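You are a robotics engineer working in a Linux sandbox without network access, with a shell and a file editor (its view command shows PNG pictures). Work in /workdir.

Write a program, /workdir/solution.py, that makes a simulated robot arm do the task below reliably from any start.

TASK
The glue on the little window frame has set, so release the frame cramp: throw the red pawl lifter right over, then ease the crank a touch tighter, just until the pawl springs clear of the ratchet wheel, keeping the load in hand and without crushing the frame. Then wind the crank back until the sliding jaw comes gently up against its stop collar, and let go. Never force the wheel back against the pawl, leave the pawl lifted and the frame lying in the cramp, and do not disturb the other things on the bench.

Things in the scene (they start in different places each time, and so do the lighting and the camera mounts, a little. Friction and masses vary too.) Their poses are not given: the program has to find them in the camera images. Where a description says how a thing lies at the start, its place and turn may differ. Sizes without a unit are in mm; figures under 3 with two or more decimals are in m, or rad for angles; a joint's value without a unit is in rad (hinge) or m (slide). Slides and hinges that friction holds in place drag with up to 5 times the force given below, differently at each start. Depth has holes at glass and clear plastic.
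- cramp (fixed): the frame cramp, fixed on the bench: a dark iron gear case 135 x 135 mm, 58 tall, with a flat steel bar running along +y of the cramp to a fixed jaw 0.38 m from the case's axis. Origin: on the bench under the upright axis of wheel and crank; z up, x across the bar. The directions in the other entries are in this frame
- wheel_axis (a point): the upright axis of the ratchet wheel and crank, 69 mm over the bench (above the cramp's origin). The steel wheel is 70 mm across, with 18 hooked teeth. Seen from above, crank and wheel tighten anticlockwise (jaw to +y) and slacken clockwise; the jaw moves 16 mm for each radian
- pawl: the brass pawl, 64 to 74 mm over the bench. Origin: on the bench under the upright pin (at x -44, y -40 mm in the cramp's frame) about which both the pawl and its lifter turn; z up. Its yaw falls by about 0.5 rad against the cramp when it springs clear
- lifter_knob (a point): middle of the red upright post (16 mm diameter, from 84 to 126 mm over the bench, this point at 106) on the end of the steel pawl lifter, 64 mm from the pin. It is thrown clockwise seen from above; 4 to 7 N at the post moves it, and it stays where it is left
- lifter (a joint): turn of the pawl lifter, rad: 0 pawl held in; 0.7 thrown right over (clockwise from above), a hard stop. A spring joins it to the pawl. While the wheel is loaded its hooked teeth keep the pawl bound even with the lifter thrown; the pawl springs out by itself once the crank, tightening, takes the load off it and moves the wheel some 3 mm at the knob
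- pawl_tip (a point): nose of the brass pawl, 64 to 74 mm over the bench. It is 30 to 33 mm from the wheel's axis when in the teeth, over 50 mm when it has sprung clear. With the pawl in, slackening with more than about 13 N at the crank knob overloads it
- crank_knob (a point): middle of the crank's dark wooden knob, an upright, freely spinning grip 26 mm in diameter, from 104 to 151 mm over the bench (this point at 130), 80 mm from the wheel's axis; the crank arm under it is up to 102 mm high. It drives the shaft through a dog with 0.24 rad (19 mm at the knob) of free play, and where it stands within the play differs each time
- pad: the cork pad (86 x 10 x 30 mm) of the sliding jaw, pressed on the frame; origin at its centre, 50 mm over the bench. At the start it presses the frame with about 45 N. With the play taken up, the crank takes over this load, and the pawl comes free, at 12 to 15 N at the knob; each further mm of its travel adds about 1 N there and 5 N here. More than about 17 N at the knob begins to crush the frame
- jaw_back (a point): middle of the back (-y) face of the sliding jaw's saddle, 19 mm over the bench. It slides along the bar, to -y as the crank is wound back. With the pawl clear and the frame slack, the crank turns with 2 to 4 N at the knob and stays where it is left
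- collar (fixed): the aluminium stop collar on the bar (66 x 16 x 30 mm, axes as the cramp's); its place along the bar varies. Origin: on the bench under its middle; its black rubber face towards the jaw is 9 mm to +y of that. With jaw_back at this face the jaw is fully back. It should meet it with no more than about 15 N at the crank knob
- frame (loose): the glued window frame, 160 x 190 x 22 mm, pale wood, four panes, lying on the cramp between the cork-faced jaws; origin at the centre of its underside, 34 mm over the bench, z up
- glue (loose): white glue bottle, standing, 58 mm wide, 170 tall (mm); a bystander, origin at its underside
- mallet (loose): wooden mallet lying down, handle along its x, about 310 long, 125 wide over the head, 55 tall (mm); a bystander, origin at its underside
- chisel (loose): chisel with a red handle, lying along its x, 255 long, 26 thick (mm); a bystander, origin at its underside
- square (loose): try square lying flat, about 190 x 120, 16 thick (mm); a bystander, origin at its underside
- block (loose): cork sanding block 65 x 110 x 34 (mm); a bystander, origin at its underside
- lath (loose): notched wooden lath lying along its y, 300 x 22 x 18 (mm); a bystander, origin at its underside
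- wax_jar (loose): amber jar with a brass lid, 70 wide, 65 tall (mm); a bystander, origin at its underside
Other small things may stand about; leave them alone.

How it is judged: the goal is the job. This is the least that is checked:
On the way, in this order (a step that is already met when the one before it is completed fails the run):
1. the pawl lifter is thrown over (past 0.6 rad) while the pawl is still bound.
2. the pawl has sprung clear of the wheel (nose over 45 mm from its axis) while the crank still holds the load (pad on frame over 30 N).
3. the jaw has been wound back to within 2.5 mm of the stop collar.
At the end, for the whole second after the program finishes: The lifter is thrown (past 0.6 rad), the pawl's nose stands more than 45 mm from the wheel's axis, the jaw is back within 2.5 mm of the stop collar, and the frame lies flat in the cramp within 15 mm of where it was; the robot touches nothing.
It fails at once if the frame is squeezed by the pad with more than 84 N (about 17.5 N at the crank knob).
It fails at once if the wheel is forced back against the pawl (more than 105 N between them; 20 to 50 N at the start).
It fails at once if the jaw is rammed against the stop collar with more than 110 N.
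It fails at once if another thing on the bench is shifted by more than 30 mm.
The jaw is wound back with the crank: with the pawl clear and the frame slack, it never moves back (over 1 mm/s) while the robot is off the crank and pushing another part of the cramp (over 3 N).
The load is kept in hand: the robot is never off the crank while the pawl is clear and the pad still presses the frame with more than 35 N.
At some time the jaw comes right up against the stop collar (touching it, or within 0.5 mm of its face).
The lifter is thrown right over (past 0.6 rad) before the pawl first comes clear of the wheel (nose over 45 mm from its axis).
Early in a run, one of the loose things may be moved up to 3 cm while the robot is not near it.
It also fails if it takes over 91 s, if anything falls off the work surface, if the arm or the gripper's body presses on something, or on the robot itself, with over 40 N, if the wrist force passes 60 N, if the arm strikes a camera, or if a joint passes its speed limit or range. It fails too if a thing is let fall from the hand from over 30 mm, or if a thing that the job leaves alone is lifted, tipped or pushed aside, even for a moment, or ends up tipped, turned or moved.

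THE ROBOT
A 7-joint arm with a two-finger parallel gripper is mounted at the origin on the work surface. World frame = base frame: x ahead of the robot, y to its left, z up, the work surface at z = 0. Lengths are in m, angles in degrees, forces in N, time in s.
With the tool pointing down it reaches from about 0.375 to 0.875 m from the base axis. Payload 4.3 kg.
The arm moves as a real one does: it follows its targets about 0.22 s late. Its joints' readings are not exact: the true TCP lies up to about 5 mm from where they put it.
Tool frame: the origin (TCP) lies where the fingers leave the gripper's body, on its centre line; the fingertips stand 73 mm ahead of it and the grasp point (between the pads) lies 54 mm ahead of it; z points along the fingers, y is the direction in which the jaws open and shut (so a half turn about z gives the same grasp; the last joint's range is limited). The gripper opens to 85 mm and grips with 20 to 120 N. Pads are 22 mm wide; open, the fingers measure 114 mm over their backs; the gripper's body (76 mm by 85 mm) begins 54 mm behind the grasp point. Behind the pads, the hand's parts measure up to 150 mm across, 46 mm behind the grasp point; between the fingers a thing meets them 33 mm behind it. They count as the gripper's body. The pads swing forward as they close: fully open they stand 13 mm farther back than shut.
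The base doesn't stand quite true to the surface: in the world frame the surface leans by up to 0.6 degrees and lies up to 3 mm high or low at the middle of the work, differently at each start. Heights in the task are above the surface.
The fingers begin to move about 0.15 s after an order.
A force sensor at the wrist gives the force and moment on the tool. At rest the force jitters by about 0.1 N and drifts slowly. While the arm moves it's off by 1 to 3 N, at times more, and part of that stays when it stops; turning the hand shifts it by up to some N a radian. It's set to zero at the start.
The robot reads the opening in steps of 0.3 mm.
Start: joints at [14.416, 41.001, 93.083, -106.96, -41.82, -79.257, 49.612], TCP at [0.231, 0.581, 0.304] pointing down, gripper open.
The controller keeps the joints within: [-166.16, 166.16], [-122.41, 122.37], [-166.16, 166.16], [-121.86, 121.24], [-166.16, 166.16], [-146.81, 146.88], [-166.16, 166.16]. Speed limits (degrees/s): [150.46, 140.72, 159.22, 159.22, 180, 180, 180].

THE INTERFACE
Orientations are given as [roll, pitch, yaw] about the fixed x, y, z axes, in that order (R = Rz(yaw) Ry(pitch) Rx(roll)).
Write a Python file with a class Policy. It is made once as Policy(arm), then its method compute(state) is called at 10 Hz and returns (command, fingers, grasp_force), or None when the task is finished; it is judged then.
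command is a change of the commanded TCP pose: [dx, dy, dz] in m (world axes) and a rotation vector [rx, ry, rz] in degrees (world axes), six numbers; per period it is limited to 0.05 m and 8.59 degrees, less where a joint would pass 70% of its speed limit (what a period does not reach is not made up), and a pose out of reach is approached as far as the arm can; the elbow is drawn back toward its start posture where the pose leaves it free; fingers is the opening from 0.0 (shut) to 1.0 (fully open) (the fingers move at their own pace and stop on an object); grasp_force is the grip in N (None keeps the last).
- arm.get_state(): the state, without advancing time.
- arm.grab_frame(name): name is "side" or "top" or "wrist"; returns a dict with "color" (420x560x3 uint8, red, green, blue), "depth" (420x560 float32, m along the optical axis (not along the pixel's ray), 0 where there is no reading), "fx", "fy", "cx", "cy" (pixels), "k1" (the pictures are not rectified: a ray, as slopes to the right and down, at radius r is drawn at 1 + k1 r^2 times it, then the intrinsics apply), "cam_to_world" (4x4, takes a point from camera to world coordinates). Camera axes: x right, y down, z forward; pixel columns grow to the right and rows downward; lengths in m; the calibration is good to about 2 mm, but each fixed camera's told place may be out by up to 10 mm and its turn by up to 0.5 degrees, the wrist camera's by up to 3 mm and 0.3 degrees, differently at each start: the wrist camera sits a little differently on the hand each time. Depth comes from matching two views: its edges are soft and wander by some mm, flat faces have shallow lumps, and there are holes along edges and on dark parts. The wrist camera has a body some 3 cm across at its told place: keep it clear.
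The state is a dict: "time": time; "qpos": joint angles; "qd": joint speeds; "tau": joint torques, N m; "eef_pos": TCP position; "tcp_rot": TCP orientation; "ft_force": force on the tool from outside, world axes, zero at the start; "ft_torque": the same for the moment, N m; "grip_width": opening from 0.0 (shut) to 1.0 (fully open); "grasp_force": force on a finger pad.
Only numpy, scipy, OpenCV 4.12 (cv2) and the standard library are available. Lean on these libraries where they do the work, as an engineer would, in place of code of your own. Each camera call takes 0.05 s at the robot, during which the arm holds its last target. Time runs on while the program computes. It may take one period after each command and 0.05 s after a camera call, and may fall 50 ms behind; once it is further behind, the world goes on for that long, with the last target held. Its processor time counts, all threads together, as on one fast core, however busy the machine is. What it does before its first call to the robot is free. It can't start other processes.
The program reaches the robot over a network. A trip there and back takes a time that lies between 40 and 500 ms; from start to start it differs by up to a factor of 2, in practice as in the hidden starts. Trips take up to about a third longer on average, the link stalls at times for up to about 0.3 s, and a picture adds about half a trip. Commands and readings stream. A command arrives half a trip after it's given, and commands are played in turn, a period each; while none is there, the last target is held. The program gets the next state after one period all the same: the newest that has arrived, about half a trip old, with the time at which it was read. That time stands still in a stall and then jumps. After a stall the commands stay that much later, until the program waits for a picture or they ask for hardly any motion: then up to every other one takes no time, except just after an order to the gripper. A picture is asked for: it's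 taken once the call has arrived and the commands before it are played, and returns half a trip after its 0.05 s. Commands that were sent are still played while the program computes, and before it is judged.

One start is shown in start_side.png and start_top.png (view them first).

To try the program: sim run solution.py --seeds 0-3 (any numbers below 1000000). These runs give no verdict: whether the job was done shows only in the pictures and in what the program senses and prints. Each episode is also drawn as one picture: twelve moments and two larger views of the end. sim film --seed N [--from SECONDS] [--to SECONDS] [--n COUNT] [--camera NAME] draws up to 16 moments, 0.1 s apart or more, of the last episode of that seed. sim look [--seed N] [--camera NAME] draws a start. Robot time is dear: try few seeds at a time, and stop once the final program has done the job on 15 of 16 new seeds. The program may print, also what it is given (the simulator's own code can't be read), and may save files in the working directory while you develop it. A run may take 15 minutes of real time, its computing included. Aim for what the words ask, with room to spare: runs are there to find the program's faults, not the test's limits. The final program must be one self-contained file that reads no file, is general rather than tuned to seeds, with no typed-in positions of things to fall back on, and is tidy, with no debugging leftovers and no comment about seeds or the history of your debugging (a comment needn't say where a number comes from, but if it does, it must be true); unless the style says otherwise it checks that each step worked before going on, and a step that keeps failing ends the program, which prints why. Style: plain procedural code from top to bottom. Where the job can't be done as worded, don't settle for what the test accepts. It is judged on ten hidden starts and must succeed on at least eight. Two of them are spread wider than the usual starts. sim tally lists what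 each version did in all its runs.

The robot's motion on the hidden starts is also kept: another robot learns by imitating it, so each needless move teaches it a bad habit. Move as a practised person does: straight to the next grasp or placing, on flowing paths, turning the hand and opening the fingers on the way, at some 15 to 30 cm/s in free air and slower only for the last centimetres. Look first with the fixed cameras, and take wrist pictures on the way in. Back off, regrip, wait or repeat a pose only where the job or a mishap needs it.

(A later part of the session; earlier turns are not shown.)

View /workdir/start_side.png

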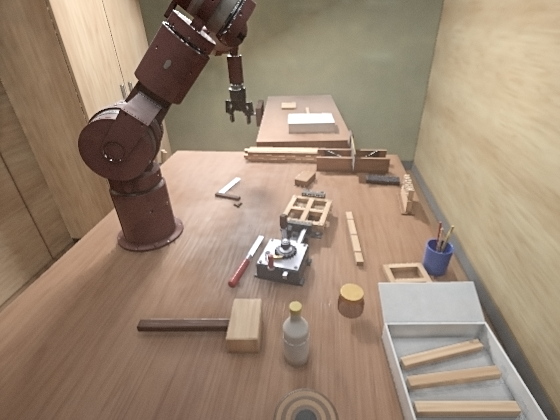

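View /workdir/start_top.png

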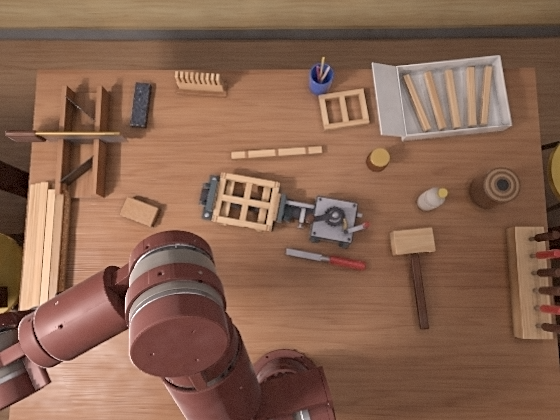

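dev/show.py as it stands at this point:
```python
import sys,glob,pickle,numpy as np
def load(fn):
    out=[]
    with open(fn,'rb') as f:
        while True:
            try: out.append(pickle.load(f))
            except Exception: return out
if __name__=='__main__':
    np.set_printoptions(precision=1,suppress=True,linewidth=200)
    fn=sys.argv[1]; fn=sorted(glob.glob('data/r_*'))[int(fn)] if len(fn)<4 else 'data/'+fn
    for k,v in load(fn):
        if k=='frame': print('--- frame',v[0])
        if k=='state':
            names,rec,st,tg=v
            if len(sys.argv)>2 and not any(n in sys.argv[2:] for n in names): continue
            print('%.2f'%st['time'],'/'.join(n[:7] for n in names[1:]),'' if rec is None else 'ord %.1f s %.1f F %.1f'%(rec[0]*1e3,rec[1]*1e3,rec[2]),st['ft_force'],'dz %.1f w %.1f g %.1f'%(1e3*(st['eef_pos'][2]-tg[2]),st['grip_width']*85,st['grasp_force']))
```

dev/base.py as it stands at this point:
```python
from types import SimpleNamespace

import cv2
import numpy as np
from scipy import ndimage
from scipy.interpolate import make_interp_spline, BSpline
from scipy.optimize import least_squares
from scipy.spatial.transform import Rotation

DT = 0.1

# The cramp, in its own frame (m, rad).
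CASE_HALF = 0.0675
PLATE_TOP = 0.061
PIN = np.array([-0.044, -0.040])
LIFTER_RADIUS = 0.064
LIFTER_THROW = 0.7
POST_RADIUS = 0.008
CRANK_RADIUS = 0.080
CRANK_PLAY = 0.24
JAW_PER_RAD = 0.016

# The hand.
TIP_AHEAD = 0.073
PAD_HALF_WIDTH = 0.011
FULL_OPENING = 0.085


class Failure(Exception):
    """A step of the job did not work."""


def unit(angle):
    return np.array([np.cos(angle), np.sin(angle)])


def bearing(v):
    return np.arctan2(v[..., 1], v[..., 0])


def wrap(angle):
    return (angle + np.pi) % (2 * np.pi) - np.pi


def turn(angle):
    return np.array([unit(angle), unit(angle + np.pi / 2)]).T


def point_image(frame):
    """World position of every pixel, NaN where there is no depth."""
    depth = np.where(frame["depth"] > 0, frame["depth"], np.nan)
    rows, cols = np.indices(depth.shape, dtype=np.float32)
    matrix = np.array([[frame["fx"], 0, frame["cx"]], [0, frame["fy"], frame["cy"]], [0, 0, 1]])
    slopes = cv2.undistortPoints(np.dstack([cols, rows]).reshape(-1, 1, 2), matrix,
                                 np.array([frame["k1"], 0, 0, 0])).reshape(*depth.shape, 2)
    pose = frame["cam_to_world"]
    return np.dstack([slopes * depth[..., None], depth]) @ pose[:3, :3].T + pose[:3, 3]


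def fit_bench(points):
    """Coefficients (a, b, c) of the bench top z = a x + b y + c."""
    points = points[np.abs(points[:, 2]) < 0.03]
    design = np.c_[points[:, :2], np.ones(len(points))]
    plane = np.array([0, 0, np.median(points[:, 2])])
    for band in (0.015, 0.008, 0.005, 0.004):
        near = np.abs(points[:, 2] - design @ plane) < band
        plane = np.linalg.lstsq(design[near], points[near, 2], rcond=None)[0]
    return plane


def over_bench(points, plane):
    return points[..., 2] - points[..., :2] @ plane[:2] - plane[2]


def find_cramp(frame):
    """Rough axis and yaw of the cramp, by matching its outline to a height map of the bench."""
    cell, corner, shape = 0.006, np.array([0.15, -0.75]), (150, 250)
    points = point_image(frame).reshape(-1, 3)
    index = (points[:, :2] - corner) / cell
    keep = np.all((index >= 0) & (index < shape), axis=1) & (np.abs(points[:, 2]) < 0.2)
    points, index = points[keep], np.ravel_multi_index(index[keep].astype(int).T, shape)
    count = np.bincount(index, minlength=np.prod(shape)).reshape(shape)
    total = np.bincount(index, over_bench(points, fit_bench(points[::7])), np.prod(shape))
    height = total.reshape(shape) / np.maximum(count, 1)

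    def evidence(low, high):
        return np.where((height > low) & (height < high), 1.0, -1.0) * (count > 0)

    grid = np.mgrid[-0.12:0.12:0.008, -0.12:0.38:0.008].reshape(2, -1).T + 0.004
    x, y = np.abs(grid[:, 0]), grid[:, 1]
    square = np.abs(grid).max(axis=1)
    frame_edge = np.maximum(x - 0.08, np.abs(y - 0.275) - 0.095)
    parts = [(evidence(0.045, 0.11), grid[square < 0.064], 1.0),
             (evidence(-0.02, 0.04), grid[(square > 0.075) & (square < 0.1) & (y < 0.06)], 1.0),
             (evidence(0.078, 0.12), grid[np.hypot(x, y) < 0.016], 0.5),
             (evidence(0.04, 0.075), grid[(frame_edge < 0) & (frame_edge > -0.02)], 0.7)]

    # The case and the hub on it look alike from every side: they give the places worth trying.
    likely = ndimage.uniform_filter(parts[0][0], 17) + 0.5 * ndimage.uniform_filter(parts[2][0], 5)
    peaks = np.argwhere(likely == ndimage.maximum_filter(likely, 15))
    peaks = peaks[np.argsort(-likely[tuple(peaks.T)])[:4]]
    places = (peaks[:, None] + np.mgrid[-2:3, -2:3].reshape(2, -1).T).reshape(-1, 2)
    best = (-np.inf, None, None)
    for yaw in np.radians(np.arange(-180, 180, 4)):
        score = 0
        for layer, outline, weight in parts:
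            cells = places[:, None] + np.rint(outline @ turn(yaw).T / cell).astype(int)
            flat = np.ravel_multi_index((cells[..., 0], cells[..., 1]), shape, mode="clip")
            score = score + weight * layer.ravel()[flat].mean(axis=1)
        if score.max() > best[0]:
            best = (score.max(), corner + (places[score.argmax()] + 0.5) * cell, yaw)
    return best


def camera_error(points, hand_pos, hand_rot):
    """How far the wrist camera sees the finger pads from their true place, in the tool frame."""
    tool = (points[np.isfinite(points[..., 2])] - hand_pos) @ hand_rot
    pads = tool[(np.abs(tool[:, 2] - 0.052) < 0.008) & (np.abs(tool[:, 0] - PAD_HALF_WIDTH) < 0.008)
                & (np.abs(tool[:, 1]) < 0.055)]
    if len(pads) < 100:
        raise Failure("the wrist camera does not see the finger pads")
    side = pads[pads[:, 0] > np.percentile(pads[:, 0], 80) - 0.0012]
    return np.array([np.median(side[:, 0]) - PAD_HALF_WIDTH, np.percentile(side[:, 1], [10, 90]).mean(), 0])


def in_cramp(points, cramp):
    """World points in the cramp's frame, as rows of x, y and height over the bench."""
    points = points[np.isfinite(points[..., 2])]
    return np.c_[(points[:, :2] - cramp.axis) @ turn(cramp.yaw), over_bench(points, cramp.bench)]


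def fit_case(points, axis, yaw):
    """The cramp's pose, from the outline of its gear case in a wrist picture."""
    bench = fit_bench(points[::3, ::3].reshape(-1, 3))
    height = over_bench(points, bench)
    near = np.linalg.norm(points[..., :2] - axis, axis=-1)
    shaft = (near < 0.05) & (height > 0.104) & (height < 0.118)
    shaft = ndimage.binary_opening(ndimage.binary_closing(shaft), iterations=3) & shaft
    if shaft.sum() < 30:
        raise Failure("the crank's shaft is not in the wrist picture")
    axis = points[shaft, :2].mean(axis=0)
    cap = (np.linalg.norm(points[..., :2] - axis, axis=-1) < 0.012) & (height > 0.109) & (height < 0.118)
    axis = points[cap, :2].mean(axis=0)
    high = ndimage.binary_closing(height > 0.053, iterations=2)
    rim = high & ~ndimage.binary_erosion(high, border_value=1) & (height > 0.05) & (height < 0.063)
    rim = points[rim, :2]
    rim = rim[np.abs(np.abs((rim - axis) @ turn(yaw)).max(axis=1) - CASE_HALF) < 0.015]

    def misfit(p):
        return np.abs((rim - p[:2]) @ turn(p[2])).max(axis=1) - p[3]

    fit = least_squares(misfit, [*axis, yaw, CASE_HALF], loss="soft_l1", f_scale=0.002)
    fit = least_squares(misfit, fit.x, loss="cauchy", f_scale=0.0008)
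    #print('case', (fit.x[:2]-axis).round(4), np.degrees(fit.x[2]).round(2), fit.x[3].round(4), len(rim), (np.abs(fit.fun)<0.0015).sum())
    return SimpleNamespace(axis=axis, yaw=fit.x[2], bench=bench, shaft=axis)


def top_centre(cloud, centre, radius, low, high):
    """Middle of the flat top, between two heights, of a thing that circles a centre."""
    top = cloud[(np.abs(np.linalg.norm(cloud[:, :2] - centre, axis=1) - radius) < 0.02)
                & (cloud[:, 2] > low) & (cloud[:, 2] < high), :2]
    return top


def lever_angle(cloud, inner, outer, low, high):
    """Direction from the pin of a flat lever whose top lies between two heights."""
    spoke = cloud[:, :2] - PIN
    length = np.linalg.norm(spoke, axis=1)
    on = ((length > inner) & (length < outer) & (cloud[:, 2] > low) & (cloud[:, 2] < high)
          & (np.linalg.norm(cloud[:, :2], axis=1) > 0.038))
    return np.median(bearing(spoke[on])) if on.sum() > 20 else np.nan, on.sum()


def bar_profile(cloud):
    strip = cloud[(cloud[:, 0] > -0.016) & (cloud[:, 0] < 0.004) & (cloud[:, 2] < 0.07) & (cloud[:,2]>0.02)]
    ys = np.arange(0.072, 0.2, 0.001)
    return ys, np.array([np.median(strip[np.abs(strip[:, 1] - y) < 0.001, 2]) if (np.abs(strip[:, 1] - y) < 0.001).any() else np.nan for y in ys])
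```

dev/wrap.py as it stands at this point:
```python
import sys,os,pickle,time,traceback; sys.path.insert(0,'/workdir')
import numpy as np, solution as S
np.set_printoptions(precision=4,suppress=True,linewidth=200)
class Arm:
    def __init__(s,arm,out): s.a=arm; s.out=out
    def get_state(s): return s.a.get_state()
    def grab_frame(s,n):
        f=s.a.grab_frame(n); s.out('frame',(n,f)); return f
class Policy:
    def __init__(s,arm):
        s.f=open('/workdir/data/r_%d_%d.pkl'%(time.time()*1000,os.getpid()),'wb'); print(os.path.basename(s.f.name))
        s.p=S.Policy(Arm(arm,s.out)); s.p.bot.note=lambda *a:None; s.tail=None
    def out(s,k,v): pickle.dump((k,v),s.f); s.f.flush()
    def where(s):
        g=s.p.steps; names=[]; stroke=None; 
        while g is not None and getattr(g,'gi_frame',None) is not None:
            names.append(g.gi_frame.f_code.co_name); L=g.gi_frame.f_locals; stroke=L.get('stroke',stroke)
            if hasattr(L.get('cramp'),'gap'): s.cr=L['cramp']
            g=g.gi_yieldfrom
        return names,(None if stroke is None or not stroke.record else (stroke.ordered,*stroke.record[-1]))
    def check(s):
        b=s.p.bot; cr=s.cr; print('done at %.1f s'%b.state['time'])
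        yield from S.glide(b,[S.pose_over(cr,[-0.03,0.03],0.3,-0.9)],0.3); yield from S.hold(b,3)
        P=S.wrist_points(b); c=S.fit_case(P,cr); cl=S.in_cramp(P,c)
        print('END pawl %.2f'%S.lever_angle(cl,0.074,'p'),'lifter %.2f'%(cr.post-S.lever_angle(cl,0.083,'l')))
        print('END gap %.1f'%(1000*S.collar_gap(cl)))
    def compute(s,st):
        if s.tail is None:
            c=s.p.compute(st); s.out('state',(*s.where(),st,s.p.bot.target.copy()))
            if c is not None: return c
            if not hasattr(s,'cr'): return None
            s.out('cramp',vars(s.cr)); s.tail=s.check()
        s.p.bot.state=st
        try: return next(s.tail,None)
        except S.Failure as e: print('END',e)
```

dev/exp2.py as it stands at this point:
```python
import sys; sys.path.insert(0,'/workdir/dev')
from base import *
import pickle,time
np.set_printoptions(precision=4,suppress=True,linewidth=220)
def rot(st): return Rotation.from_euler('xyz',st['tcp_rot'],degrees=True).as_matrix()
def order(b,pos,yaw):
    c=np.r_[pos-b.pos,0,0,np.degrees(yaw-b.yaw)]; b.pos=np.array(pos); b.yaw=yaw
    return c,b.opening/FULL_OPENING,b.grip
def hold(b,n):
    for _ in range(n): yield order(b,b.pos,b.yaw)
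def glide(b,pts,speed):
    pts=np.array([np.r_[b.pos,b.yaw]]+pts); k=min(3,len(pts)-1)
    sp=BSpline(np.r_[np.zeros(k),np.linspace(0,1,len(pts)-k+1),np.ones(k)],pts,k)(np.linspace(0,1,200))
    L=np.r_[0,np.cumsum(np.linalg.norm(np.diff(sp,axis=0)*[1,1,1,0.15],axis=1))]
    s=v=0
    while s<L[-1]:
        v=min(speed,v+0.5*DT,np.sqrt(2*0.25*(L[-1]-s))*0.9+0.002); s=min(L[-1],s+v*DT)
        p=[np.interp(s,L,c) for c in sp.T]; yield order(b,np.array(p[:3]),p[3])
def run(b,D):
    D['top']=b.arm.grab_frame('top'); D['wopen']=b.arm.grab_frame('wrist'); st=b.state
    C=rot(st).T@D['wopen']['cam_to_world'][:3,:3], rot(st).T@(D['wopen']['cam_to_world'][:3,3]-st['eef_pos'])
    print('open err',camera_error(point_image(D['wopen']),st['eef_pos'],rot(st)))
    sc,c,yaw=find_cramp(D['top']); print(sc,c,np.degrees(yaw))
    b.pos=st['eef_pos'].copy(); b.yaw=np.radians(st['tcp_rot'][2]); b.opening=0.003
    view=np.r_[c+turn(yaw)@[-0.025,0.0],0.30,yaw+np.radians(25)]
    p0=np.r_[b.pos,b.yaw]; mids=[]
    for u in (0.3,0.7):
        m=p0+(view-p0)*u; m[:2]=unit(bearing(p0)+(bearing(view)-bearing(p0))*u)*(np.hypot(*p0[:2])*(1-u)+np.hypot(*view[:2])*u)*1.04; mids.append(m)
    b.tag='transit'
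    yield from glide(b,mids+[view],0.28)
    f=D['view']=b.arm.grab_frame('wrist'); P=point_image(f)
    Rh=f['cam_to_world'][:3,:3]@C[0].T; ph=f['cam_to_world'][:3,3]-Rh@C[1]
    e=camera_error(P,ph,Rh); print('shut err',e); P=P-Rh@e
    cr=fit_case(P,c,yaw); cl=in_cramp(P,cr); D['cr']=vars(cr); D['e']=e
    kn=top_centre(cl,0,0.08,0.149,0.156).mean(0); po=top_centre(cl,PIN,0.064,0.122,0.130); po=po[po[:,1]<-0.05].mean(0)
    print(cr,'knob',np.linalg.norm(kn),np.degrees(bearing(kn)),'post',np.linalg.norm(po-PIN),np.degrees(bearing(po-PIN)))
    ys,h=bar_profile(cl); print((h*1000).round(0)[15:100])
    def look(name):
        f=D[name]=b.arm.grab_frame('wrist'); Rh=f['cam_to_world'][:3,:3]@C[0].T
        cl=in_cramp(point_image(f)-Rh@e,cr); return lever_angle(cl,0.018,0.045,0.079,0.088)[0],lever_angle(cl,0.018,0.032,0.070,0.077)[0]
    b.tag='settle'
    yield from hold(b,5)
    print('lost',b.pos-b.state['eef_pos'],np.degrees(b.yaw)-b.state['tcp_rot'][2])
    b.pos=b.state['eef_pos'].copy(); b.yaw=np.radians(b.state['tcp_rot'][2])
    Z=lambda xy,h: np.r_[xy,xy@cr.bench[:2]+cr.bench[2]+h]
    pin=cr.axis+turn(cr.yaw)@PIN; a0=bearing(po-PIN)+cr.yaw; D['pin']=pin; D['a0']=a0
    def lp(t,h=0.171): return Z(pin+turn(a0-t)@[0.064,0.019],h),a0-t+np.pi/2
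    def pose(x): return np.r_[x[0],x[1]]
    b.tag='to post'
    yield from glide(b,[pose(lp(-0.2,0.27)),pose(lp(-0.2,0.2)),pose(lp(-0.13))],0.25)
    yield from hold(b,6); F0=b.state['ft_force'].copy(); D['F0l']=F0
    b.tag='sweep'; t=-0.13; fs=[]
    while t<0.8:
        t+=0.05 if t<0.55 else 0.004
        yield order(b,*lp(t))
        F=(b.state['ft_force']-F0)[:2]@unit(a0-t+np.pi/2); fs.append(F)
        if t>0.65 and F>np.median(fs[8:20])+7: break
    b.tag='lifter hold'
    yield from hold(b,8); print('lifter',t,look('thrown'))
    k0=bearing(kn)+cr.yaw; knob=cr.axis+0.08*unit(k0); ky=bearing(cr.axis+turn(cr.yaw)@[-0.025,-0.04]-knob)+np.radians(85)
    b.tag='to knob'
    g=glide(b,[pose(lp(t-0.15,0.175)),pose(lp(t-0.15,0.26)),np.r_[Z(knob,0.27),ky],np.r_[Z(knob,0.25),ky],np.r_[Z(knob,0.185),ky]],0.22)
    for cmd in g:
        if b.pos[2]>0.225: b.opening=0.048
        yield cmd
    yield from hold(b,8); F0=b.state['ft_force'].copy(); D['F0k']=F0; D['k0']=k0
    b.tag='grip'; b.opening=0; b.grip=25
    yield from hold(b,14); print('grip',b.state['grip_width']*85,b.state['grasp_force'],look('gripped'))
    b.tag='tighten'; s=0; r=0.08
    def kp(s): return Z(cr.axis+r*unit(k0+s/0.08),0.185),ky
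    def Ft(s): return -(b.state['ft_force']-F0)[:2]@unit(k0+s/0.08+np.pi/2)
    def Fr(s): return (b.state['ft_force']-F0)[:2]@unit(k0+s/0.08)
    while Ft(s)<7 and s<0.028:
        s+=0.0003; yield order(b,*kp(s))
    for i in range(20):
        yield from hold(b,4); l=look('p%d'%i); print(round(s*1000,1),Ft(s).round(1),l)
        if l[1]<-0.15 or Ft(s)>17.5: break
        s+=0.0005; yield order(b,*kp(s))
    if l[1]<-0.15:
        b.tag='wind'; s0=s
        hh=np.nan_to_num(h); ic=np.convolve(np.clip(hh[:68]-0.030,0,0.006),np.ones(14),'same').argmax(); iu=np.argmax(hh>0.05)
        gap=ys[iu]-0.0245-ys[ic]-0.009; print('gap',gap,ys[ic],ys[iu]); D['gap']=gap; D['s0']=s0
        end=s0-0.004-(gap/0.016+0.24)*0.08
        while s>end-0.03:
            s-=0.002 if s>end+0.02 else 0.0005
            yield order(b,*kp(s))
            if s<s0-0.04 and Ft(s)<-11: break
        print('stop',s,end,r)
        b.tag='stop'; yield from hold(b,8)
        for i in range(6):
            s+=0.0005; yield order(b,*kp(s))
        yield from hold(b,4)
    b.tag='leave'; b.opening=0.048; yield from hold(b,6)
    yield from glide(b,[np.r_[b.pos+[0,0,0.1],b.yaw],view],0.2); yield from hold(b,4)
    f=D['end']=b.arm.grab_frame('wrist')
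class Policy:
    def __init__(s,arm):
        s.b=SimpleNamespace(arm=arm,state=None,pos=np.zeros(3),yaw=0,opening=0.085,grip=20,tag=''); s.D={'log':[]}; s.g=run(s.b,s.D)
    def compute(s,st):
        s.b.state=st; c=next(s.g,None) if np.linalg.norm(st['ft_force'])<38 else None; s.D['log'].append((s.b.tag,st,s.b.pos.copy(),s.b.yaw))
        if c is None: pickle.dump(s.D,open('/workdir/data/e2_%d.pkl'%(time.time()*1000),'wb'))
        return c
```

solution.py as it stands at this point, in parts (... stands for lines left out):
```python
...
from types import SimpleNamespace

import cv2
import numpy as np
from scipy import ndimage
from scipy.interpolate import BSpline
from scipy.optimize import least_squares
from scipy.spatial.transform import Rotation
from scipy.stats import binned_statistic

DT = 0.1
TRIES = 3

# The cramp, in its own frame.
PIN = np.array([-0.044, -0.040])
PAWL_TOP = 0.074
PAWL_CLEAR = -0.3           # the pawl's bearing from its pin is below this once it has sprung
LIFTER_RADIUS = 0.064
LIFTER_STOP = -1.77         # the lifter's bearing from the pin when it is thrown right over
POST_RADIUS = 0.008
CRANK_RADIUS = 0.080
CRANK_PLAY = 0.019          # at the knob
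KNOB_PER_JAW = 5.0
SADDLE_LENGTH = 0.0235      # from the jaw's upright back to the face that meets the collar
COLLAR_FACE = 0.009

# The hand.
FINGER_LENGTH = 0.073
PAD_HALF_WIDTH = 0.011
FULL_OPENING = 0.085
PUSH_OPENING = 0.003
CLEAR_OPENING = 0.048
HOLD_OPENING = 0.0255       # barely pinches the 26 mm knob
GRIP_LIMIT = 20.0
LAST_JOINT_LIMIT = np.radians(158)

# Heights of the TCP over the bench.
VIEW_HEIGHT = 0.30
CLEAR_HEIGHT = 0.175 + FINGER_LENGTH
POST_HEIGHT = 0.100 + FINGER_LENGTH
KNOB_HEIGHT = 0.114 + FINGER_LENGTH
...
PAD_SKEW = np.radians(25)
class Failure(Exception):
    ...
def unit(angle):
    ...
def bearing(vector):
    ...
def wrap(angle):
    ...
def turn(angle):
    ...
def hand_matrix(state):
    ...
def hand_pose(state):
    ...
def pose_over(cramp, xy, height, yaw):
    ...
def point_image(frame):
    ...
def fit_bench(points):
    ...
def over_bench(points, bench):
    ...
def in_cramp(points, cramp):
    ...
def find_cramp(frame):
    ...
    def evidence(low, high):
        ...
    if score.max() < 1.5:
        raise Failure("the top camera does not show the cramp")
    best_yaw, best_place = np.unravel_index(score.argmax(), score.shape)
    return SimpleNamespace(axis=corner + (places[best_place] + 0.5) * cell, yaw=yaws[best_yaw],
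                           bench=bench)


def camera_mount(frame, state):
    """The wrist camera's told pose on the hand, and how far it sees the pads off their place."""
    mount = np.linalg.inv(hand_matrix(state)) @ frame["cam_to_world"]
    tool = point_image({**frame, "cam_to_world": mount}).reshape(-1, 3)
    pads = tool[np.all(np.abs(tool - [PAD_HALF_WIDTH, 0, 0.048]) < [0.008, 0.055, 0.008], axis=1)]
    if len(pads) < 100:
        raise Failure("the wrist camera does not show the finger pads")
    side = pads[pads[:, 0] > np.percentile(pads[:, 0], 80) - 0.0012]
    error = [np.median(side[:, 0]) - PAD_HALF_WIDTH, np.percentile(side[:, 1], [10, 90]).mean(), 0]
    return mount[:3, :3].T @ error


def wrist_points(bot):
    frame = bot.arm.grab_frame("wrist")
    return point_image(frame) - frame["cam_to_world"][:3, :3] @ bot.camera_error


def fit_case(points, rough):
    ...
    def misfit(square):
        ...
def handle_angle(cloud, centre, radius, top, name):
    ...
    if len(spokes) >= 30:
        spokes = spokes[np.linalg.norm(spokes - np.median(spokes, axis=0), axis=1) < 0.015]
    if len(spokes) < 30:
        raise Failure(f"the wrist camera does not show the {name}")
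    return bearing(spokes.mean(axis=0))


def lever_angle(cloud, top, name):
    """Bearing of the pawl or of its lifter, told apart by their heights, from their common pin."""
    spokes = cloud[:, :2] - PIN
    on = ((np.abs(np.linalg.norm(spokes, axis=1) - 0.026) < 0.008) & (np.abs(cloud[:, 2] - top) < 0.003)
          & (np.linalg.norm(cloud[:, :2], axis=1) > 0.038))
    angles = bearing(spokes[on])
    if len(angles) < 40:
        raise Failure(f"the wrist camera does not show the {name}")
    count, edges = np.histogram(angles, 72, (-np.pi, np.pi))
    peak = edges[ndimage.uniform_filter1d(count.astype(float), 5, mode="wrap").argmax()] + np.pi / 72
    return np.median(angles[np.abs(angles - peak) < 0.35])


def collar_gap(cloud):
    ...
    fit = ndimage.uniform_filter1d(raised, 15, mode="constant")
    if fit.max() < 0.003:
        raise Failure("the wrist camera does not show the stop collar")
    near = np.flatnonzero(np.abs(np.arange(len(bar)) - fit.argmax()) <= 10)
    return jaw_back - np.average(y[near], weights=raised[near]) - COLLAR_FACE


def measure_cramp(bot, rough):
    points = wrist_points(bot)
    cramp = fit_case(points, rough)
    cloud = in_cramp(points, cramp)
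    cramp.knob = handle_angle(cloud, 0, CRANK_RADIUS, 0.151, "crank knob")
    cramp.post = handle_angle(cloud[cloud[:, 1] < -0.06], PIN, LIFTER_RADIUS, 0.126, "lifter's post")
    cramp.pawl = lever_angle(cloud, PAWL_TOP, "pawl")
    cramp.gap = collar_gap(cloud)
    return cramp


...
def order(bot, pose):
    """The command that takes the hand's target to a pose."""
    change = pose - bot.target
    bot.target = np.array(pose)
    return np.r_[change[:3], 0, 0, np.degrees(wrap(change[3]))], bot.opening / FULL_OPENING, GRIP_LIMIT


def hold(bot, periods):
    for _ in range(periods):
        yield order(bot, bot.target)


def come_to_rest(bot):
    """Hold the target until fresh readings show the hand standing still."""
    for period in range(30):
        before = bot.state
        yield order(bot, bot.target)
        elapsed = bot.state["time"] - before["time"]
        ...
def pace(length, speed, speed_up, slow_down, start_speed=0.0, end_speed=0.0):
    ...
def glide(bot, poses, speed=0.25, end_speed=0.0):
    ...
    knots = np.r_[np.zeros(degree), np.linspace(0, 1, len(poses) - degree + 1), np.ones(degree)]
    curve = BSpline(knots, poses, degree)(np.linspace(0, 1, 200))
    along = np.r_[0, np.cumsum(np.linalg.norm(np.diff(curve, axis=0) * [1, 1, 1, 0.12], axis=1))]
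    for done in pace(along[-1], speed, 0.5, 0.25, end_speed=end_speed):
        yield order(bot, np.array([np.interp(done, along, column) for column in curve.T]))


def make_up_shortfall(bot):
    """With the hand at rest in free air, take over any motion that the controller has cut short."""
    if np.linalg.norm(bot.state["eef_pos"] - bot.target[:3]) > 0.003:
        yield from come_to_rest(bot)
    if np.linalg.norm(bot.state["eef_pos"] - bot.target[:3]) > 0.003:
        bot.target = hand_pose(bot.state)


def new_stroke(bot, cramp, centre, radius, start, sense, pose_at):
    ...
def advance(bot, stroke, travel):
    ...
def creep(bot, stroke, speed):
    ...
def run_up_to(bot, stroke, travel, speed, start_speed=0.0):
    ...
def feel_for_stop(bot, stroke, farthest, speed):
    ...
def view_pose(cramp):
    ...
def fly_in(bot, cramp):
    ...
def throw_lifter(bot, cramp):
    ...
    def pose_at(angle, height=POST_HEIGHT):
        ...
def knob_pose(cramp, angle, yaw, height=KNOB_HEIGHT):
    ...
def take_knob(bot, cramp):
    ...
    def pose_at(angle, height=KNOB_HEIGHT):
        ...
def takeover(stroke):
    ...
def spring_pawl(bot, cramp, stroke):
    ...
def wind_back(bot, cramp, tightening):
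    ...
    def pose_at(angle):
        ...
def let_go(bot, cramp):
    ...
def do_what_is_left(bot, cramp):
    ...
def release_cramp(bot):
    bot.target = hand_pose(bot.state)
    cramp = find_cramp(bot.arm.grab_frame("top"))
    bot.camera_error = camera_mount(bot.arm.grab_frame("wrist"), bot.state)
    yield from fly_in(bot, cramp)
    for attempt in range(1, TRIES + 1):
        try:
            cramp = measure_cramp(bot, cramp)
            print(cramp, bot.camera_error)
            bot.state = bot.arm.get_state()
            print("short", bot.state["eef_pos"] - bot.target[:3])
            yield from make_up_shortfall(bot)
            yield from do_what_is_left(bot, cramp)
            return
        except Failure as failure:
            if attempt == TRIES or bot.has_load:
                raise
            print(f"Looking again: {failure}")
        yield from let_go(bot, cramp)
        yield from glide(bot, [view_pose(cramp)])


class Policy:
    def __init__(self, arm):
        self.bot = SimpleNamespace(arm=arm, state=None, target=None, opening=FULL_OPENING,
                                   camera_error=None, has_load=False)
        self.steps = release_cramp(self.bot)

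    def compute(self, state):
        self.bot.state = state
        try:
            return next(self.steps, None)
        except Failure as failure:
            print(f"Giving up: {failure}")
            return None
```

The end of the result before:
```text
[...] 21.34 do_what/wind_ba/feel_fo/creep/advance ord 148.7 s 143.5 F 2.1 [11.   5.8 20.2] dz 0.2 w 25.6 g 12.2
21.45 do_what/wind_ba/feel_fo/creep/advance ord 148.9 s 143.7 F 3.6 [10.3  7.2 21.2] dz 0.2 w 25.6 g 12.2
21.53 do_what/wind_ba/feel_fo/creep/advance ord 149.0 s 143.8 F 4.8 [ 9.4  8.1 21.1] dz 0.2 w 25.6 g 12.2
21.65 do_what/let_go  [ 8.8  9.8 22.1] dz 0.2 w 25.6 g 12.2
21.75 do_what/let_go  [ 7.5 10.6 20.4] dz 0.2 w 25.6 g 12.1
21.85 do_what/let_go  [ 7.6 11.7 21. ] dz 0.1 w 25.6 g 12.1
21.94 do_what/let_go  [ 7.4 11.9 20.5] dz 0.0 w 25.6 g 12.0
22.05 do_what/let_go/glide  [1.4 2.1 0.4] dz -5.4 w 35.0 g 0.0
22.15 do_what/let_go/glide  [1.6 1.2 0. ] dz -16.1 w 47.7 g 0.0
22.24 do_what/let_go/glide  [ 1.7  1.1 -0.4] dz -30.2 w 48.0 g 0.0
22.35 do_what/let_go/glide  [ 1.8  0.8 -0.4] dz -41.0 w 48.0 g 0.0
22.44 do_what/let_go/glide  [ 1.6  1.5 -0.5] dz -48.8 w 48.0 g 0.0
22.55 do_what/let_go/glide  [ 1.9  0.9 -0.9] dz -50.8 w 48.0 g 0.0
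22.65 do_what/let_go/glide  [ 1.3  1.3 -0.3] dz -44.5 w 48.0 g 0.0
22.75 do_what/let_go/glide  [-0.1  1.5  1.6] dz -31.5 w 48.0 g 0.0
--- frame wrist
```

```bash
cd /workdir; cat > dev/wheel.py <<'E'
import sys; sys.path.insert(0,'dev'); sys.path.insert(0,'.')
import numpy as np, cv2, pickle, glob
from types import SimpleNamespace as NS
import solution as S
from scipy.optimize import least_squares
def sample(f,cr,xy,h):
    w=cr.axis+xy@S.turn(cr.yaw).T; P=np.concatenate([w,(w@cr.bench[:2]+cr.bench[2]+h)[...,None]],-1)
    T=f['cam_to_world']; c=(P-T[:3,3])@T[:3,:3]; s=c[...,:2]/c[...,2:]; s=s*(1+f['k1']*(s**2).sum(-1,keepdims=True))
    g=cv2.GaussianBlur(cv2.cvtColor(f['color'],cv2.COLOR_RGB2GRAY).astype(np.float32),(0,0),0.8)
    from scipy.ndimage import map_coordinates
    return map_coordinates(g,[s[...,1]*f['fy']+f['cy'],s[...,0]*f['fx']+f['cx']],order=3)
def hp(a): return a-cv2.GaussianBlur(a,(0,0),6)
def reg(f0,f1,cr,h,mask_fn,x0):
    g=np.arange(-0.075,0.075,0.0005); XY=np.stack(np.meshgrid(g,g),-1); m=mask_fn(XY)
    a=hp(sample(f0,cr,XY,h))
    r=least_squares(lambda p:(hp(sample(f1,cr,XY@S.turn(p[2]/80).T+p[:2]/1000,h))-a)[m],x0,diff_step=None,x_scale=1,loss='soft_l1',f_scale=5,method='trf',jac='3-point',max_nfev=15) if 0 else None
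    from scipy.optimize import minimize
    r=minimize(lambda p:np.abs((hp(sample(f1,cr,XY@S.turn(p[2]/80).T+p[:2]/1000,h))-a)[m]).mean(),x0,method='Nelder-Mead',options=dict(initial_simplex=np.array(x0)+np.r_[np.zeros((1,3)),np.eye(3)*0.7],xatol=0.02,fatol=0.01))
    return r.x,r.fun
if __name__=='__main__':
    np.set_printoptions(precision=2,suppress=True)
    D=pickle.load(open(sorted(glob.glob('data/e2_*'))[-1],'rb')); cr=S.fit_case(S.point_image(D['gripped']),NS(**D['cr']))
    R=lambda XY:np.linalg.norm(XY,axis=-1)
    wm=lambda XY:(R(XY)>0.028)&(R(XY)<0.035)&((XY[...,0]>0.004)&(XY[...,1]>-0.02)|(XY[...,1]>0.02)&(XY[...,0]>-0.003))
    cm=lambda XY:(R(XY)>0.05)&(np.abs(XY+[0.008,0]).max(-1)<0.062)&(XY[...,0]>0.02)
    c=np.zeros(3); w=np.zeros(3)
    for k in ['p%d'%i for i in (0,2,4,6,8,9,10)]:
        c,_=reg(D['gripped'],D[k],cr,0.061,cm,c); w,e=reg(D['gripped'],D[k],cr,0.074,wm,[c[0],c[1],w[2]+0.5])
        print(k,c,w,round(e,1),'wheel travel at knob %.2f'%(w[2]-c[2]))
E
time python3 dev/wheel.py
```

```text
p0 [ 0.03 -0.26 -0.  ] [ 0.06 -0.48  2.4 ] 5.9 wheel travel at knob 2.40
p2 [ 0.04 -0.28  0.01] [ 0.04 -0.52  3.55] 6.7 wheel travel at knob 3.53
p4 [ 0.05 -0.3   0.01] [ 0.06 -0.45  4.21] 6.8 wheel travel at knob 4.20
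p6 [ 0.05 -0.31  0.  ] [ 0.07 -0.48  4.96] 6.9 wheel travel at knob 4.96
p8 [ 0.05 -0.32 -0.01] [ 0.08 -0.46  5.68] 7.1 wheel travel at knob 5.69
p9 [ 0.06 -0.31 -0.05] [ 0.07 -0.47  6.29] 7.1 wheel travel at knob 6.33
p10 [ 0.06 -0.32 -0.03] [ 0.07 -0.47  6.48] 7.2 wheel travel at knob 6.51

real	0m14.311s
user	0m12.288s
sys	0m3.076s
```

```bash
cd /workdir; cat > dev/cal.py <<'E'
import sys; sys.path.insert(0,'dev'); sys.path.insert(0,'.')
from show import *
import solution as S
from types import SimpleNamespace as NS
np.set_printoptions(precision=1,suppress=True,linewidth=200)
for fn in sorted(glob.glob('data/r_*'))[int(sys.argv[1]):]:
    L=load(fn); St=[v for k,v in L if k=='state']; Fr=[v[1] for k,v in L if k=='frame']; cr=[v for k,v in L if k=='cramp']
    if not cr: continue
    cr=NS(**cr[0]); e=S.camera_mount(Fr[1],St[0][2]); mount=np.linalg.inv(S.hand_matrix(St[0][2]))@Fr[1]['cam_to_world']
    pts=lambda f:S.point_image(f)-f['cam_to_world'][:3,:3]@e
    cl=S.in_cramp(pts(Fr[2]),cr)
    st=cl[(abs(cl[:,0]+0.006)<0.01)&(cl[:,1]>0.1)&(cl[:,1]<0.19)]
    wall=np.median(st[(st[:,2]>0.04)&(st[:,2]<0.052),1]); wall=np.median(st[(st[:,2]>0.04)&(st[:,2]<0.052)&(abs(st[:,1]-wall)<0.006),1])
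    co=st[(abs(st[:,2]-0.0348)<0.0013)&(st[:,1]<wall-0.027)]; co=cl[(abs(cl[:,0]+0.006)<0.01)&(abs(cl[:,2]-0.0348)<0.0018)&(abs(cl[:,1]-np.median(co[:,1]))<0.011),1]
    ang=lambda v:S.bearing(v[2]['eef_pos'][:2]-cr.axis)*80
    T=[v for v in St if 'spring_pawl' in v[0] and v[1]]; f=np.array([v[1][2] for v in T]); a=np.array([ang(v) for v in T]); i=np.flatnonzero(f<7)[-1]; a7=np.interp(7,f[i:i+2],a[i:i+2])
    W=[v for v in St if 'wind_back' in v[0] and v[1]]; tr=a7-ang(W[-1])
    g=Fr[3] if len(Fr)>4 else None
    k=[f for f in Fr[3:] if abs(f['cam_to_world'][2,3]-0.256)<0.012][-1]; P=pts(k); c2=S.in_cramp(P,cr); H=k['cam_to_world']@np.linalg.inv(mount)
    P=P[np.isfinite(P[...,2])]; tool=(P-H[:3,3])@H[:3,:3]; kn=(abs(c2[:,2]-0.151)<0.002)&(abs(tool[:,1])<0.011)&(abs(tool[:,0])<0.02); cap=(np.linalg.norm(c2[:,:2],axis=1)<0.012)&(abs(c2[:,2]-0.112)<0.003)
    print(fn[-10:],'gap %.2f wall %.2f collar %.2f'%(cr.gap*1e3,wall*1e3,co.mean()*1e3),'travel %.1f  old %.1f  new %.1f'%(tr,tr-5e3*cr.gap,tr-5e3*(wall-co.mean()-0.0325)),'knob in tool',tool[kn].mean(0)*1e3,'axis now',c2[cap].mean(0)[:2]*1e3,'R %.1f'%(1e3*np.linalg.norm(c2[kn,:2].mean(0)-c2[cap,:2].mean(0))),'a7 %.1f deg'%np.degrees(a7/80-cr.yaw))
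E
python3 dev/cal.py 0
```

```text
4_7015.pkl gap 21.71 wall 159.50 collar 103.75 travel 131.9  old 23.3  new 15.6 knob in tool [ 4.9 -0.4 36. ] axis now [-0.3 -1.7] R 77.7 a7 120.3 deg
3_7714.pkl gap 17.58 wall 159.49 collar 108.80 travel 106.2  old 18.3  new 15.2 knob in tool [ 2.9 -0.4 36.7] axis now [-0.9 -1.6] R 77.8 a7 120.5 deg
4_7717.pkl gap 21.86 wall 160.62 collar 104.44 travel 131.8  old 22.4  new 13.3 knob in tool [ 4.5 -0.4 36.7] axis now [-0.5 -2.2] R 78.2 a7 121.1 deg
4_7722.pkl gap 23.07 wall 161.42 collar 104.38 travel 134.5  old 19.1  new 11.8 knob in tool [ 5.6 -0.4 36.7] axis now [-0.3 -1.9] R 77.9 a7 120.9 deg
6_7721.pkl gap 22.36 wall 160.69 collar 103.76 travel 134.0  old 22.2  new 11.9 knob in tool [ 5.1 -0.3 36.5] axis now [ 0.1 -0.1] R 77.4 a7 119.6 deg
```

```bash
cd /workdir; python3 - <<'E'
s=open('solution.py').read()

a=s.index("def lever_angle("); b=s.index("def measure_cramp(")
s=s[:a]+'''def pawl_is_clear(cloud):
    """Whether the pawl points away from the wheel, by its bearing from the pin."""
    spokes = cloud[:, :2] - PIN
    on = ((np.abs(np.linalg.norm(spokes, axis=1) - 0.026) < 0.008) & (np.abs(bearing(spokes)) < 0.9)
          & (np.abs(cloud[:, 2] - PAWL_TOP) < 0.003) & (np.linalg.norm(cloud[:, :2], axis=1) > 0.038))
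    if on.sum() < 40:
        raise Failure("the wrist camera does not show the pawl")
    return np.median(bearing(spokes[on])) < PAWL_CLEAR


def collar_gap(cloud):
    """Room between the jaw and the stop collar, from the heights along the middle of the bar."""
    _, y, height = cloud[(np.abs(cloud[:, 0] + 0.008) < 0.012) & (np.abs(cloud[:, 1] - 0.135) < 0.06)].T
    wall = y[np.abs(height - 0.05) < 0.008]
    top = y[np.abs(height - UPRIGHT_TOP) < 0.002]
    if len(top) > 50:
        wall = wall[np.abs(wall - np.percentile(top, 10)) < 0.008]
    if len(top) <= 50 or len(wall) < 10:
        raise Failure("the wrist camera does not show the sliding jaw")
    jaw_back = np.median(wall) - SADDLE_LENGTH
    collar = y[(np.abs(height - COLLAR_TOP) < 0.0018) & (y < jaw_back + 0.002)]
    if len(collar) < 100:
        raise Failure("the wrist camera does not show the stop collar")
    return jaw_back - collar[np.abs(collar - np.median(collar)) < 0.011].mean() - COLLAR_FACE


'''+s[b:]
s=s.replace('''    cramp.pawl = lever_angle(cloud, PAWL_TOP, "pawl")\n''','''    cramp.pawl_clear = pawl_is_clear(cloud)\n''')
s=s.replace("from scipy.stats import binned_statistic\n","")
s=s.replace("COLLAR_FACE = 0.009\n","UPRIGHT_TOP = 0.0665\nCOLLAR_TOP = 0.035\nCOLLAR_FACE = 0.009\n")
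s=s.replace("POST_RADIUS = 0.008\n","")
s=s.replace("PAD_HALF_WIDTH = 0.011\n","PAD_HALF_WIDTH = 0.011\nPUSH_OFFSET = 0.0175        # from the middle of the shut fingers to that of the post they push\n")
s=s.replace("LAST_JOINT_LIMIT = np.radians(158)","WRIST_FORCE_LIMIT = 48.0\nLAST_JOINT_LIMIT = np.radians(161)")
s=s.replace('''def hold(bot, periods):
    for _ in range(periods):
        yield order(bot, bot.target)


''','')
a=s.index("def make_up_shortfall(")
s=s[:a]+'''def make_up_shortfall(bot, tolerance):
    """Take over from where the hand really is, if the controller has cut a fast move short."""
    if np.linalg.norm(bot.state["eef_pos"] - bot.target[:3]) > tolerance:
        yield from come_to_rest(bot)
    if np.linalg.norm(bot.state["eef_pos"] - bot.target[:3]) > tolerance:
        goal, bot.target = bot.target, hand_pose(bot.state)
        yield from glide(bot, [goal])


def new_stroke(bot, cramp, centre, radius, start, sense, pose_at):
    """A push on a handle that circles a centre in the cramp's frame; sense is 1 for anticlockwise.

    pose_at gives the hand's pose for a bearing of the handle. Travel is measured along the circle
    from the bearing start. The record collects the travel and the resisting force that are read.
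    """
    centre = cramp.axis + turn(cramp.yaw) @ centre
    return SimpleNamespace(centre=centre, radius=radius, start=start, sense=sense, pose_at=pose_at,
                           yaw=cramp.yaw, zero=bot.state["ft_force"], ordered=0.0, record=[], time=None)


def advance(bot, stroke, travel):
    """Order the hand to a travel along the stroke, and record the reading that comes next."""
    stroke.ordered = travel
    angle = stroke.start + stroke.sense * travel / stroke.radius
    yield order(bot, stroke.pose_at(angle))
    if bot.state["time"] != stroke.time:
        stroke.time = bot.state["time"]
        off = wrap(bearing(bot.state["eef_pos"][:2] - stroke.centre) - bearing(bot.target[:2] - stroke.centre))
        forward = stroke.sense * unit(stroke.yaw + angle + off + np.pi / 2)
        stroke.record.append((travel + stroke.sense * stroke.radius * off,
                              (stroke.zero - bot.state["ft_force"])[:2] @ forward))


def overloaded(bot):
    return np.linalg.norm(bot.state["ft_force"]) > WRIST_FORCE_LIMIT


def run_to(bot, stroke, travel, speed, start_speed=0.0):
    """Move along the stroke to a travel, arriving slowly."""
    origin = stroke.ordered
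    for done in pace(abs(travel - origin), speed, 0.15, 0.1, start_speed, 0.008):
        yield from advance(bot, stroke, origin + np.sign(travel - origin) * done)
        if overloaded(bot):
            return


def creep(bot, stroke, speed):
    """One period of feeling forward. Nothing more is ordered until a fresh reading has come."""
    time = stroke.time
    yield from advance(bot, stroke, stroke.ordered + speed * DT)
    while stroke.time == time:
        yield from advance(bot, stroke, stroke.ordered)


def feel_for_stop(bot, stroke, farthest, speed):
    """Creep on until the force rises clearly above the running drag. Returns the travel there."""
    while stroke.ordered < farthest:
        travel, force = np.array(stroke.record).T
        behind = (travel > travel[-1] - 0.02) & (travel < travel[-1] - 0.002)
        rise = force[-2:] - (np.median(force[behind]) if behind.any() else force[0])
        if (rise[-1] > 5.0 and rise[0] > 2.0) or overloaded(bot):
            return travel[-1]
        yield from creep(bot, stroke, np.interp(rise[-1], [1.0, 3.0], [speed, 0.001]))
    return np.inf


# ---------------------------------------------------------------- the job

def view_pose(cramp):
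    return pose_over(cramp, [-0.025, 0], VIEW_HEIGHT, np.radians(25))


def knob_pose(cramp, angle, height=KNOB_HEIGHT, extra_skew=0.0):
    return pose_over(cramp, CRANK_RADIUS * unit(angle), height, angle - np.pi + PAD_SKEW + extra_skew)


def fly_in(bot, cramp):
    """Swing round the base to the view over the cramp, shutting the fingers on the way."""
    start, view = bot.target, view_pose(cramp)
    view[3] = start[3] + wrap(view[3] - start[3])
    poses = []
    for share in (0.3, 0.7):
        reach = np.interp(share, [0, 1], [np.hypot(*start[:2]), np.hypot(*view[:2])])
        heading = np.interp(share, [0, 1], [bearing(start), bearing(view)])
        poses.append(np.r_[1.04 * reach * unit(heading), (start + share * (view - start))[2:]])
    bot.opening = PUSH_OPENING
    yield from glide(bot, poses + [view], 0.29)


def throw_lifter(bot, cramp):
    """Sweep the post to its stop with the side of the shut fingers. Returns the way off the post."""
    def pose_at(angle, height=POST_HEIGHT):
        return pose_over(cramp, PIN + turn(angle) @ [LIFTER_RADIUS, PUSH_OFFSET], height, angle + np.pi / 2)

    run_up, behind = 0.01, cramp.post + 0.27
    yield from glide(bot, [pose_at(behind, CLEAR_HEIGHT), pose_at(behind, POST_HEIGHT + 0.005),
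                           pose_at(cramp.post + run_up / LIFTER_RADIUS)], end_speed=0.05)
    stroke = new_stroke(bot, cramp, PIN, LIFTER_RADIUS, cramp.post, -1, pose_at)
    stroke.ordered = -run_up
    expected = (cramp.post - LIFTER_STOP) * LIFTER_RADIUS
    yield from run_to(bot, stroke, expected, 0.06, start_speed=0.05)
    stop = yield from feel_for_stop(bot, stroke, expected + 0.012, 0.003)
    print("lifter", expected, stop - expected)

    off_post = bot.target + np.r_[0.025 * unit(bot.target[3]), 0, 0]
    way_off = [off_post + [0, 0, 0.003, 0], off_post + [0, 0, CLEAR_HEIGHT - POST_HEIGHT + 0.01, 0]]
    if not -0.003 < stop - expected < 0.006:
        yield from glide(bot, way_off)
        raise Failure("the lifter did not come up against its stop")
    return way_off


def take_knob(bot, cramp, way):
    """Come down round the crank knob and pinch it lightly. Returns the tightening stroke."""
    # A little to the tightening side, so that the closing pads cannot force the wheel back.
    start = cramp.knob + 0.0015 / CRANK_RADIUS
    descent = [knob_pose(cramp, start, CLEAR_HEIGHT + extra) for extra in (0.02, -0.005)]
    for command in glide(bot, way + descent + [knob_pose(cramp, start)]):
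        yield command
        if bot.target[2] > descent[1][2] - 0.02:
            bot.opening = CLEAR_OPENING
    yield from come_to_rest(bot)
    yield from make_up_shortfall(bot, 0.0035)
    stroke = new_stroke(bot, cramp, np.zeros(2), CRANK_RADIUS, start, 1, lambda angle: knob_pose(cramp, angle))
    bot.opening = HOLD_OPENING
    for _ in range(20):
        yield from advance(bot, stroke, 0.0)
        if bot.state["grasp_force"] > 1.0:
            return stroke
    raise Failure("the fingers did not find the crank knob")


def bite(stroke):
    """Travel at which the tightening force passed BITE_FORCE, or the travel so far if it has not."""
    travel, force = np.array(stroke.record).T
    last_light = np.flatnonzero(force < BITE_FORCE)[-1]
    return np.interp(BITE_FORCE, force[last_light:last_light + 2], travel[last_light:last_light + 2])


def ease_tighter(bot, stroke):
    """Take up the play and the load, slowing as the point where the pawl lets go comes near.

    The force climbs steeply while the crank takes the load off the pawl, then gently, and turns
    up again as the pawl's nose slips off its tooth, 5 to 6 mm past the bite.
    """
    while stroke.ordered < CRANK_PLAY + 0.022:
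        travel, force = np.array(stroke.record).T
        past = travel[-1] - bite(stroke)
        recent = force[travel > travel[-1] - 0.0015]
        if past > 0.0058 or (past > 0.0035 and force[-1] > min(recent[0] + 1.6, 15.0)):
            return
        # The orders never run far ahead of the bite, however late the readings come.
        room = bite(stroke) + 0.005 - stroke.ordered
        yield from creep(bot, stroke, np.clip(room / 0.2, 0.003 if past < 0.003 else 0.0012, 0.012))
    raise Failure("the crank did not take up the load")


def spring_pawl(bot, cramp, stroke):
    """Tighten just until the pawl is seen to be clear."""
    try:
        yield from ease_tighter(bot, stroke)
        while not pawl_is_clear(in_cramp(wrist_points(bot), cramp)):
            yield from creep(bot, stroke, 0.002)
            travel, force = stroke.record[-1]
            if travel > bite(stroke) + 0.008 or force > 17.0:
                raise Failure("the pawl does not spring clear")
        print("pawl", stroke.record[-1], stroke.record[-1][0] - bite(stroke))
    except Failure:
        # Half the play back, either the pawl has the load again or the frame is nearly slack.
        yield from run_to(bot, stroke, bite(stroke) - CRANK_PLAY / 2, 0.02)
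        raise


def wind_back(bot, cramp, tightening):
    """Wind the crank back until the jaw rests against the collar."""
    start = tightening.start + tightening.ordered / CRANK_RADIUS
    if cramp.pawl_clear:
        idle, doubt = CRANK_PLAY / 2, 0.005 + CRANK_PLAY / 2
    else:
        idle, doubt = tightening.ordered - bite(tightening) + CRANK_PLAY, 0.005
    expected = idle + KNOB_PER_JAW * cramp.gap

    # The hand turns with the crank as far as its last joint allows; more skew makes up the rest.
    room = LAST_JOINT_LIMIT - np.radians(bot.state["qpos"][6])
    lag = max(0.0, 1 - room * CRANK_RADIUS / max(expected, doubt))
    stroke = new_stroke(bot, cramp, np.zeros(2), CRANK_RADIUS, start, -1,
                        lambda angle: knob_pose(cramp, angle, extra_skew=lag * (start - angle)))
    stroke.zero = tightening.zero
    yield from run_to(bot, stroke, max(expected - doubt, 0.001), 0.07)
    stop = yield from feel_for_stop(bot, stroke, expected + doubt + 0.02, 0.0035)
    print("collar", cramp.gap, expected, stop - expected, lag)
    if abs(stop - expected) > doubt + 0.008:
        raise Failure("the jaw did not come up against the collar where it should")


def let_go(bot, cramp):
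    """Open the fingers and lift the hand clear of the knob."""
    bot.opening = CLEAR_OPENING
    for _ in range(20):
        yield order(bot, bot.target)
        if bot.state["grip_width"] * FULL_OPENING > HOLD_OPENING + 0.003:
            yield from glide(bot, [np.r_[bot.target[:2], knob_pose(cramp, 0, CLEAR_HEIGHT)[2], bot.target[3]]])
            return
    raise Failure("the fingers do not open")


def do_what_is_left(bot, cramp):
    way = []
    if cramp.post > LIFTER_STOP + 0.06:
        way = yield from throw_lifter(bot, cramp)
    try:
        tightening = yield from take_knob(bot, cramp, way)
        if not cramp.pawl_clear:
            yield from spring_pawl(bot, cramp, tightening)
        yield from wind_back(bot, cramp, tightening)
    except Failure:
        yield from let_go(bot, cramp)
        raise
    yield from let_go(bot, cramp)


def release_cramp(bot):
    bot.target = hand_pose(bot.state)
    cramp = find_cramp(bot.arm.grab_frame("top"))
    bot.camera_error = camera_error(bot.arm.grab_frame("wrist"), bot.state)
    yield from fly_in(bot, cramp)
    for attempt in range(1, TRIES + 1):
        try:
            cramp = measure_cramp(bot, cramp)
            bot.state = bot.arm.get_state()
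            yield from make_up_shortfall(bot, 0.006)
            yield from do_what_is_left(bot, cramp)
            return
        except Failure as failure:
            if attempt == TRIES:
                raise
            print(f"Looking again: {failure}")
        # From a little to one side, in case something stood in the camera's way.
        bot.opening = PUSH_OPENING
        yield from glide(bot, [view_pose(cramp) + np.r_[0.02 * unit(attempt * np.pi + cramp.yaw), 0, 0]])


class Policy:
    def __init__(self, arm):
        self.bot = SimpleNamespace(arm=arm, state=None, target=None, opening=FULL_OPENING, camera_error=None)
        self.steps = release_cramp(self.bot)

    def compute(self, state):
        self.bot.state = state
        try:
            return next(self.steps, None)
        except Failure as failure:
            print(f"Giving up: {failure}")
            return None
'''
s=s.replace("def camera_mount(","def camera_error(").replace('''"""The wrist camera's told pose on the hand, and how far it sees the pads off their place."""''','''"""How far off their true place the wrist camera sees the finger pads, in its own axes."""''')
s=s.replace("KNOB_PER_JAW = 5.0\n","BITE_FORCE = 7.0            # at the knob, when the crank has taken over about half the load\nKNOB_PER_JAW = 5.0\n")
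open('solution.py','w').write(s)

s=open('dev/wrap.py').read()
a=s.index("        yield from S.glide(b,[S.pose_over"); b=s.index("    def compute")
s=s[:a]+'''        b.opening=0.003
        yield from S.glide(b,[S.view_pose(cr)+[0,0.02,0,-0.4]],0.3)
        c=S.measure_cramp(b,cr)
        print('END pawl clear',c.pawl_clear,'lifter %.2f'%(cr.post-c.post),'gap %.1f'%(1e3*c.gap))
'''+s[b:]
s=s.replace("if hasattr(L.get('cramp'),'gap'): s.cr=L['cramp']","if hasattr(L.get('cramp'),'gap') and not hasattr(s,'cr'): s.cr=L['cramp']")
open('dev/wrap.py','w').write(s)
s=open('dev/cal.py').read()
s=s.replace("camera_mount","camera_error").replace("old %.1f","cur %.1f").replace("tr-5e3*cr.gap","tr-5e3*S.collar_gap(cl)").replace("'knob in tool'","[bool(S.pawl_is_clear(S.in_cramp(pts(f),cr))) for f in Fr[2:]],'knob in tool'")
open('dev/cal.py','w').write(s)
E
python3 dev/cal.py 0
```

```text
4_7015.pkl gap 21.71 wall 159.50 collar 103.75 travel 131.9  cur 16.0  new 15.6 [False, False, True, True] knob in tool [ 4.9 -0.4 36. ] axis now [-0.3 -1.7] R 77.7 a7 120.3 deg
3_7714.pkl gap 17.58 wall 159.49 collar 108.80 travel 106.2  cur 14.4  new 15.2 [False, False, True, True] knob in tool [ 2.9 -0.4 36.7] axis now [-0.9 -1.6] R 77.8 a7 120.5 deg
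4_7717.pkl gap 21.86 wall 160.62 collar 104.44 travel 131.8  cur 13.4  new 13.3 [False, False, True, True] knob in tool [ 4.5 -0.4 36.7] axis now [-0.5 -2.2] R 78.2 a7 121.1 deg
4_7722.pkl gap 23.07 wall 161.42 collar 104.38 travel 134.5  cur 12.3  new 11.8 [False, False, False, True, True] knob in tool [ 5.6 -0.4 36.7] axis now [-0.3 -1.9] R 77.9 a7 120.9 deg
6_7721.pkl gap 22.36 wall 160.69 collar 103.76 travel 134.0  cur 12.7  new 11.9 [False, False, False, True, True] knob in tool [ 5.1 -0.3 36.5] axis now [ 0.1 -0.1] R 77.4 a7 119.6 deg
```

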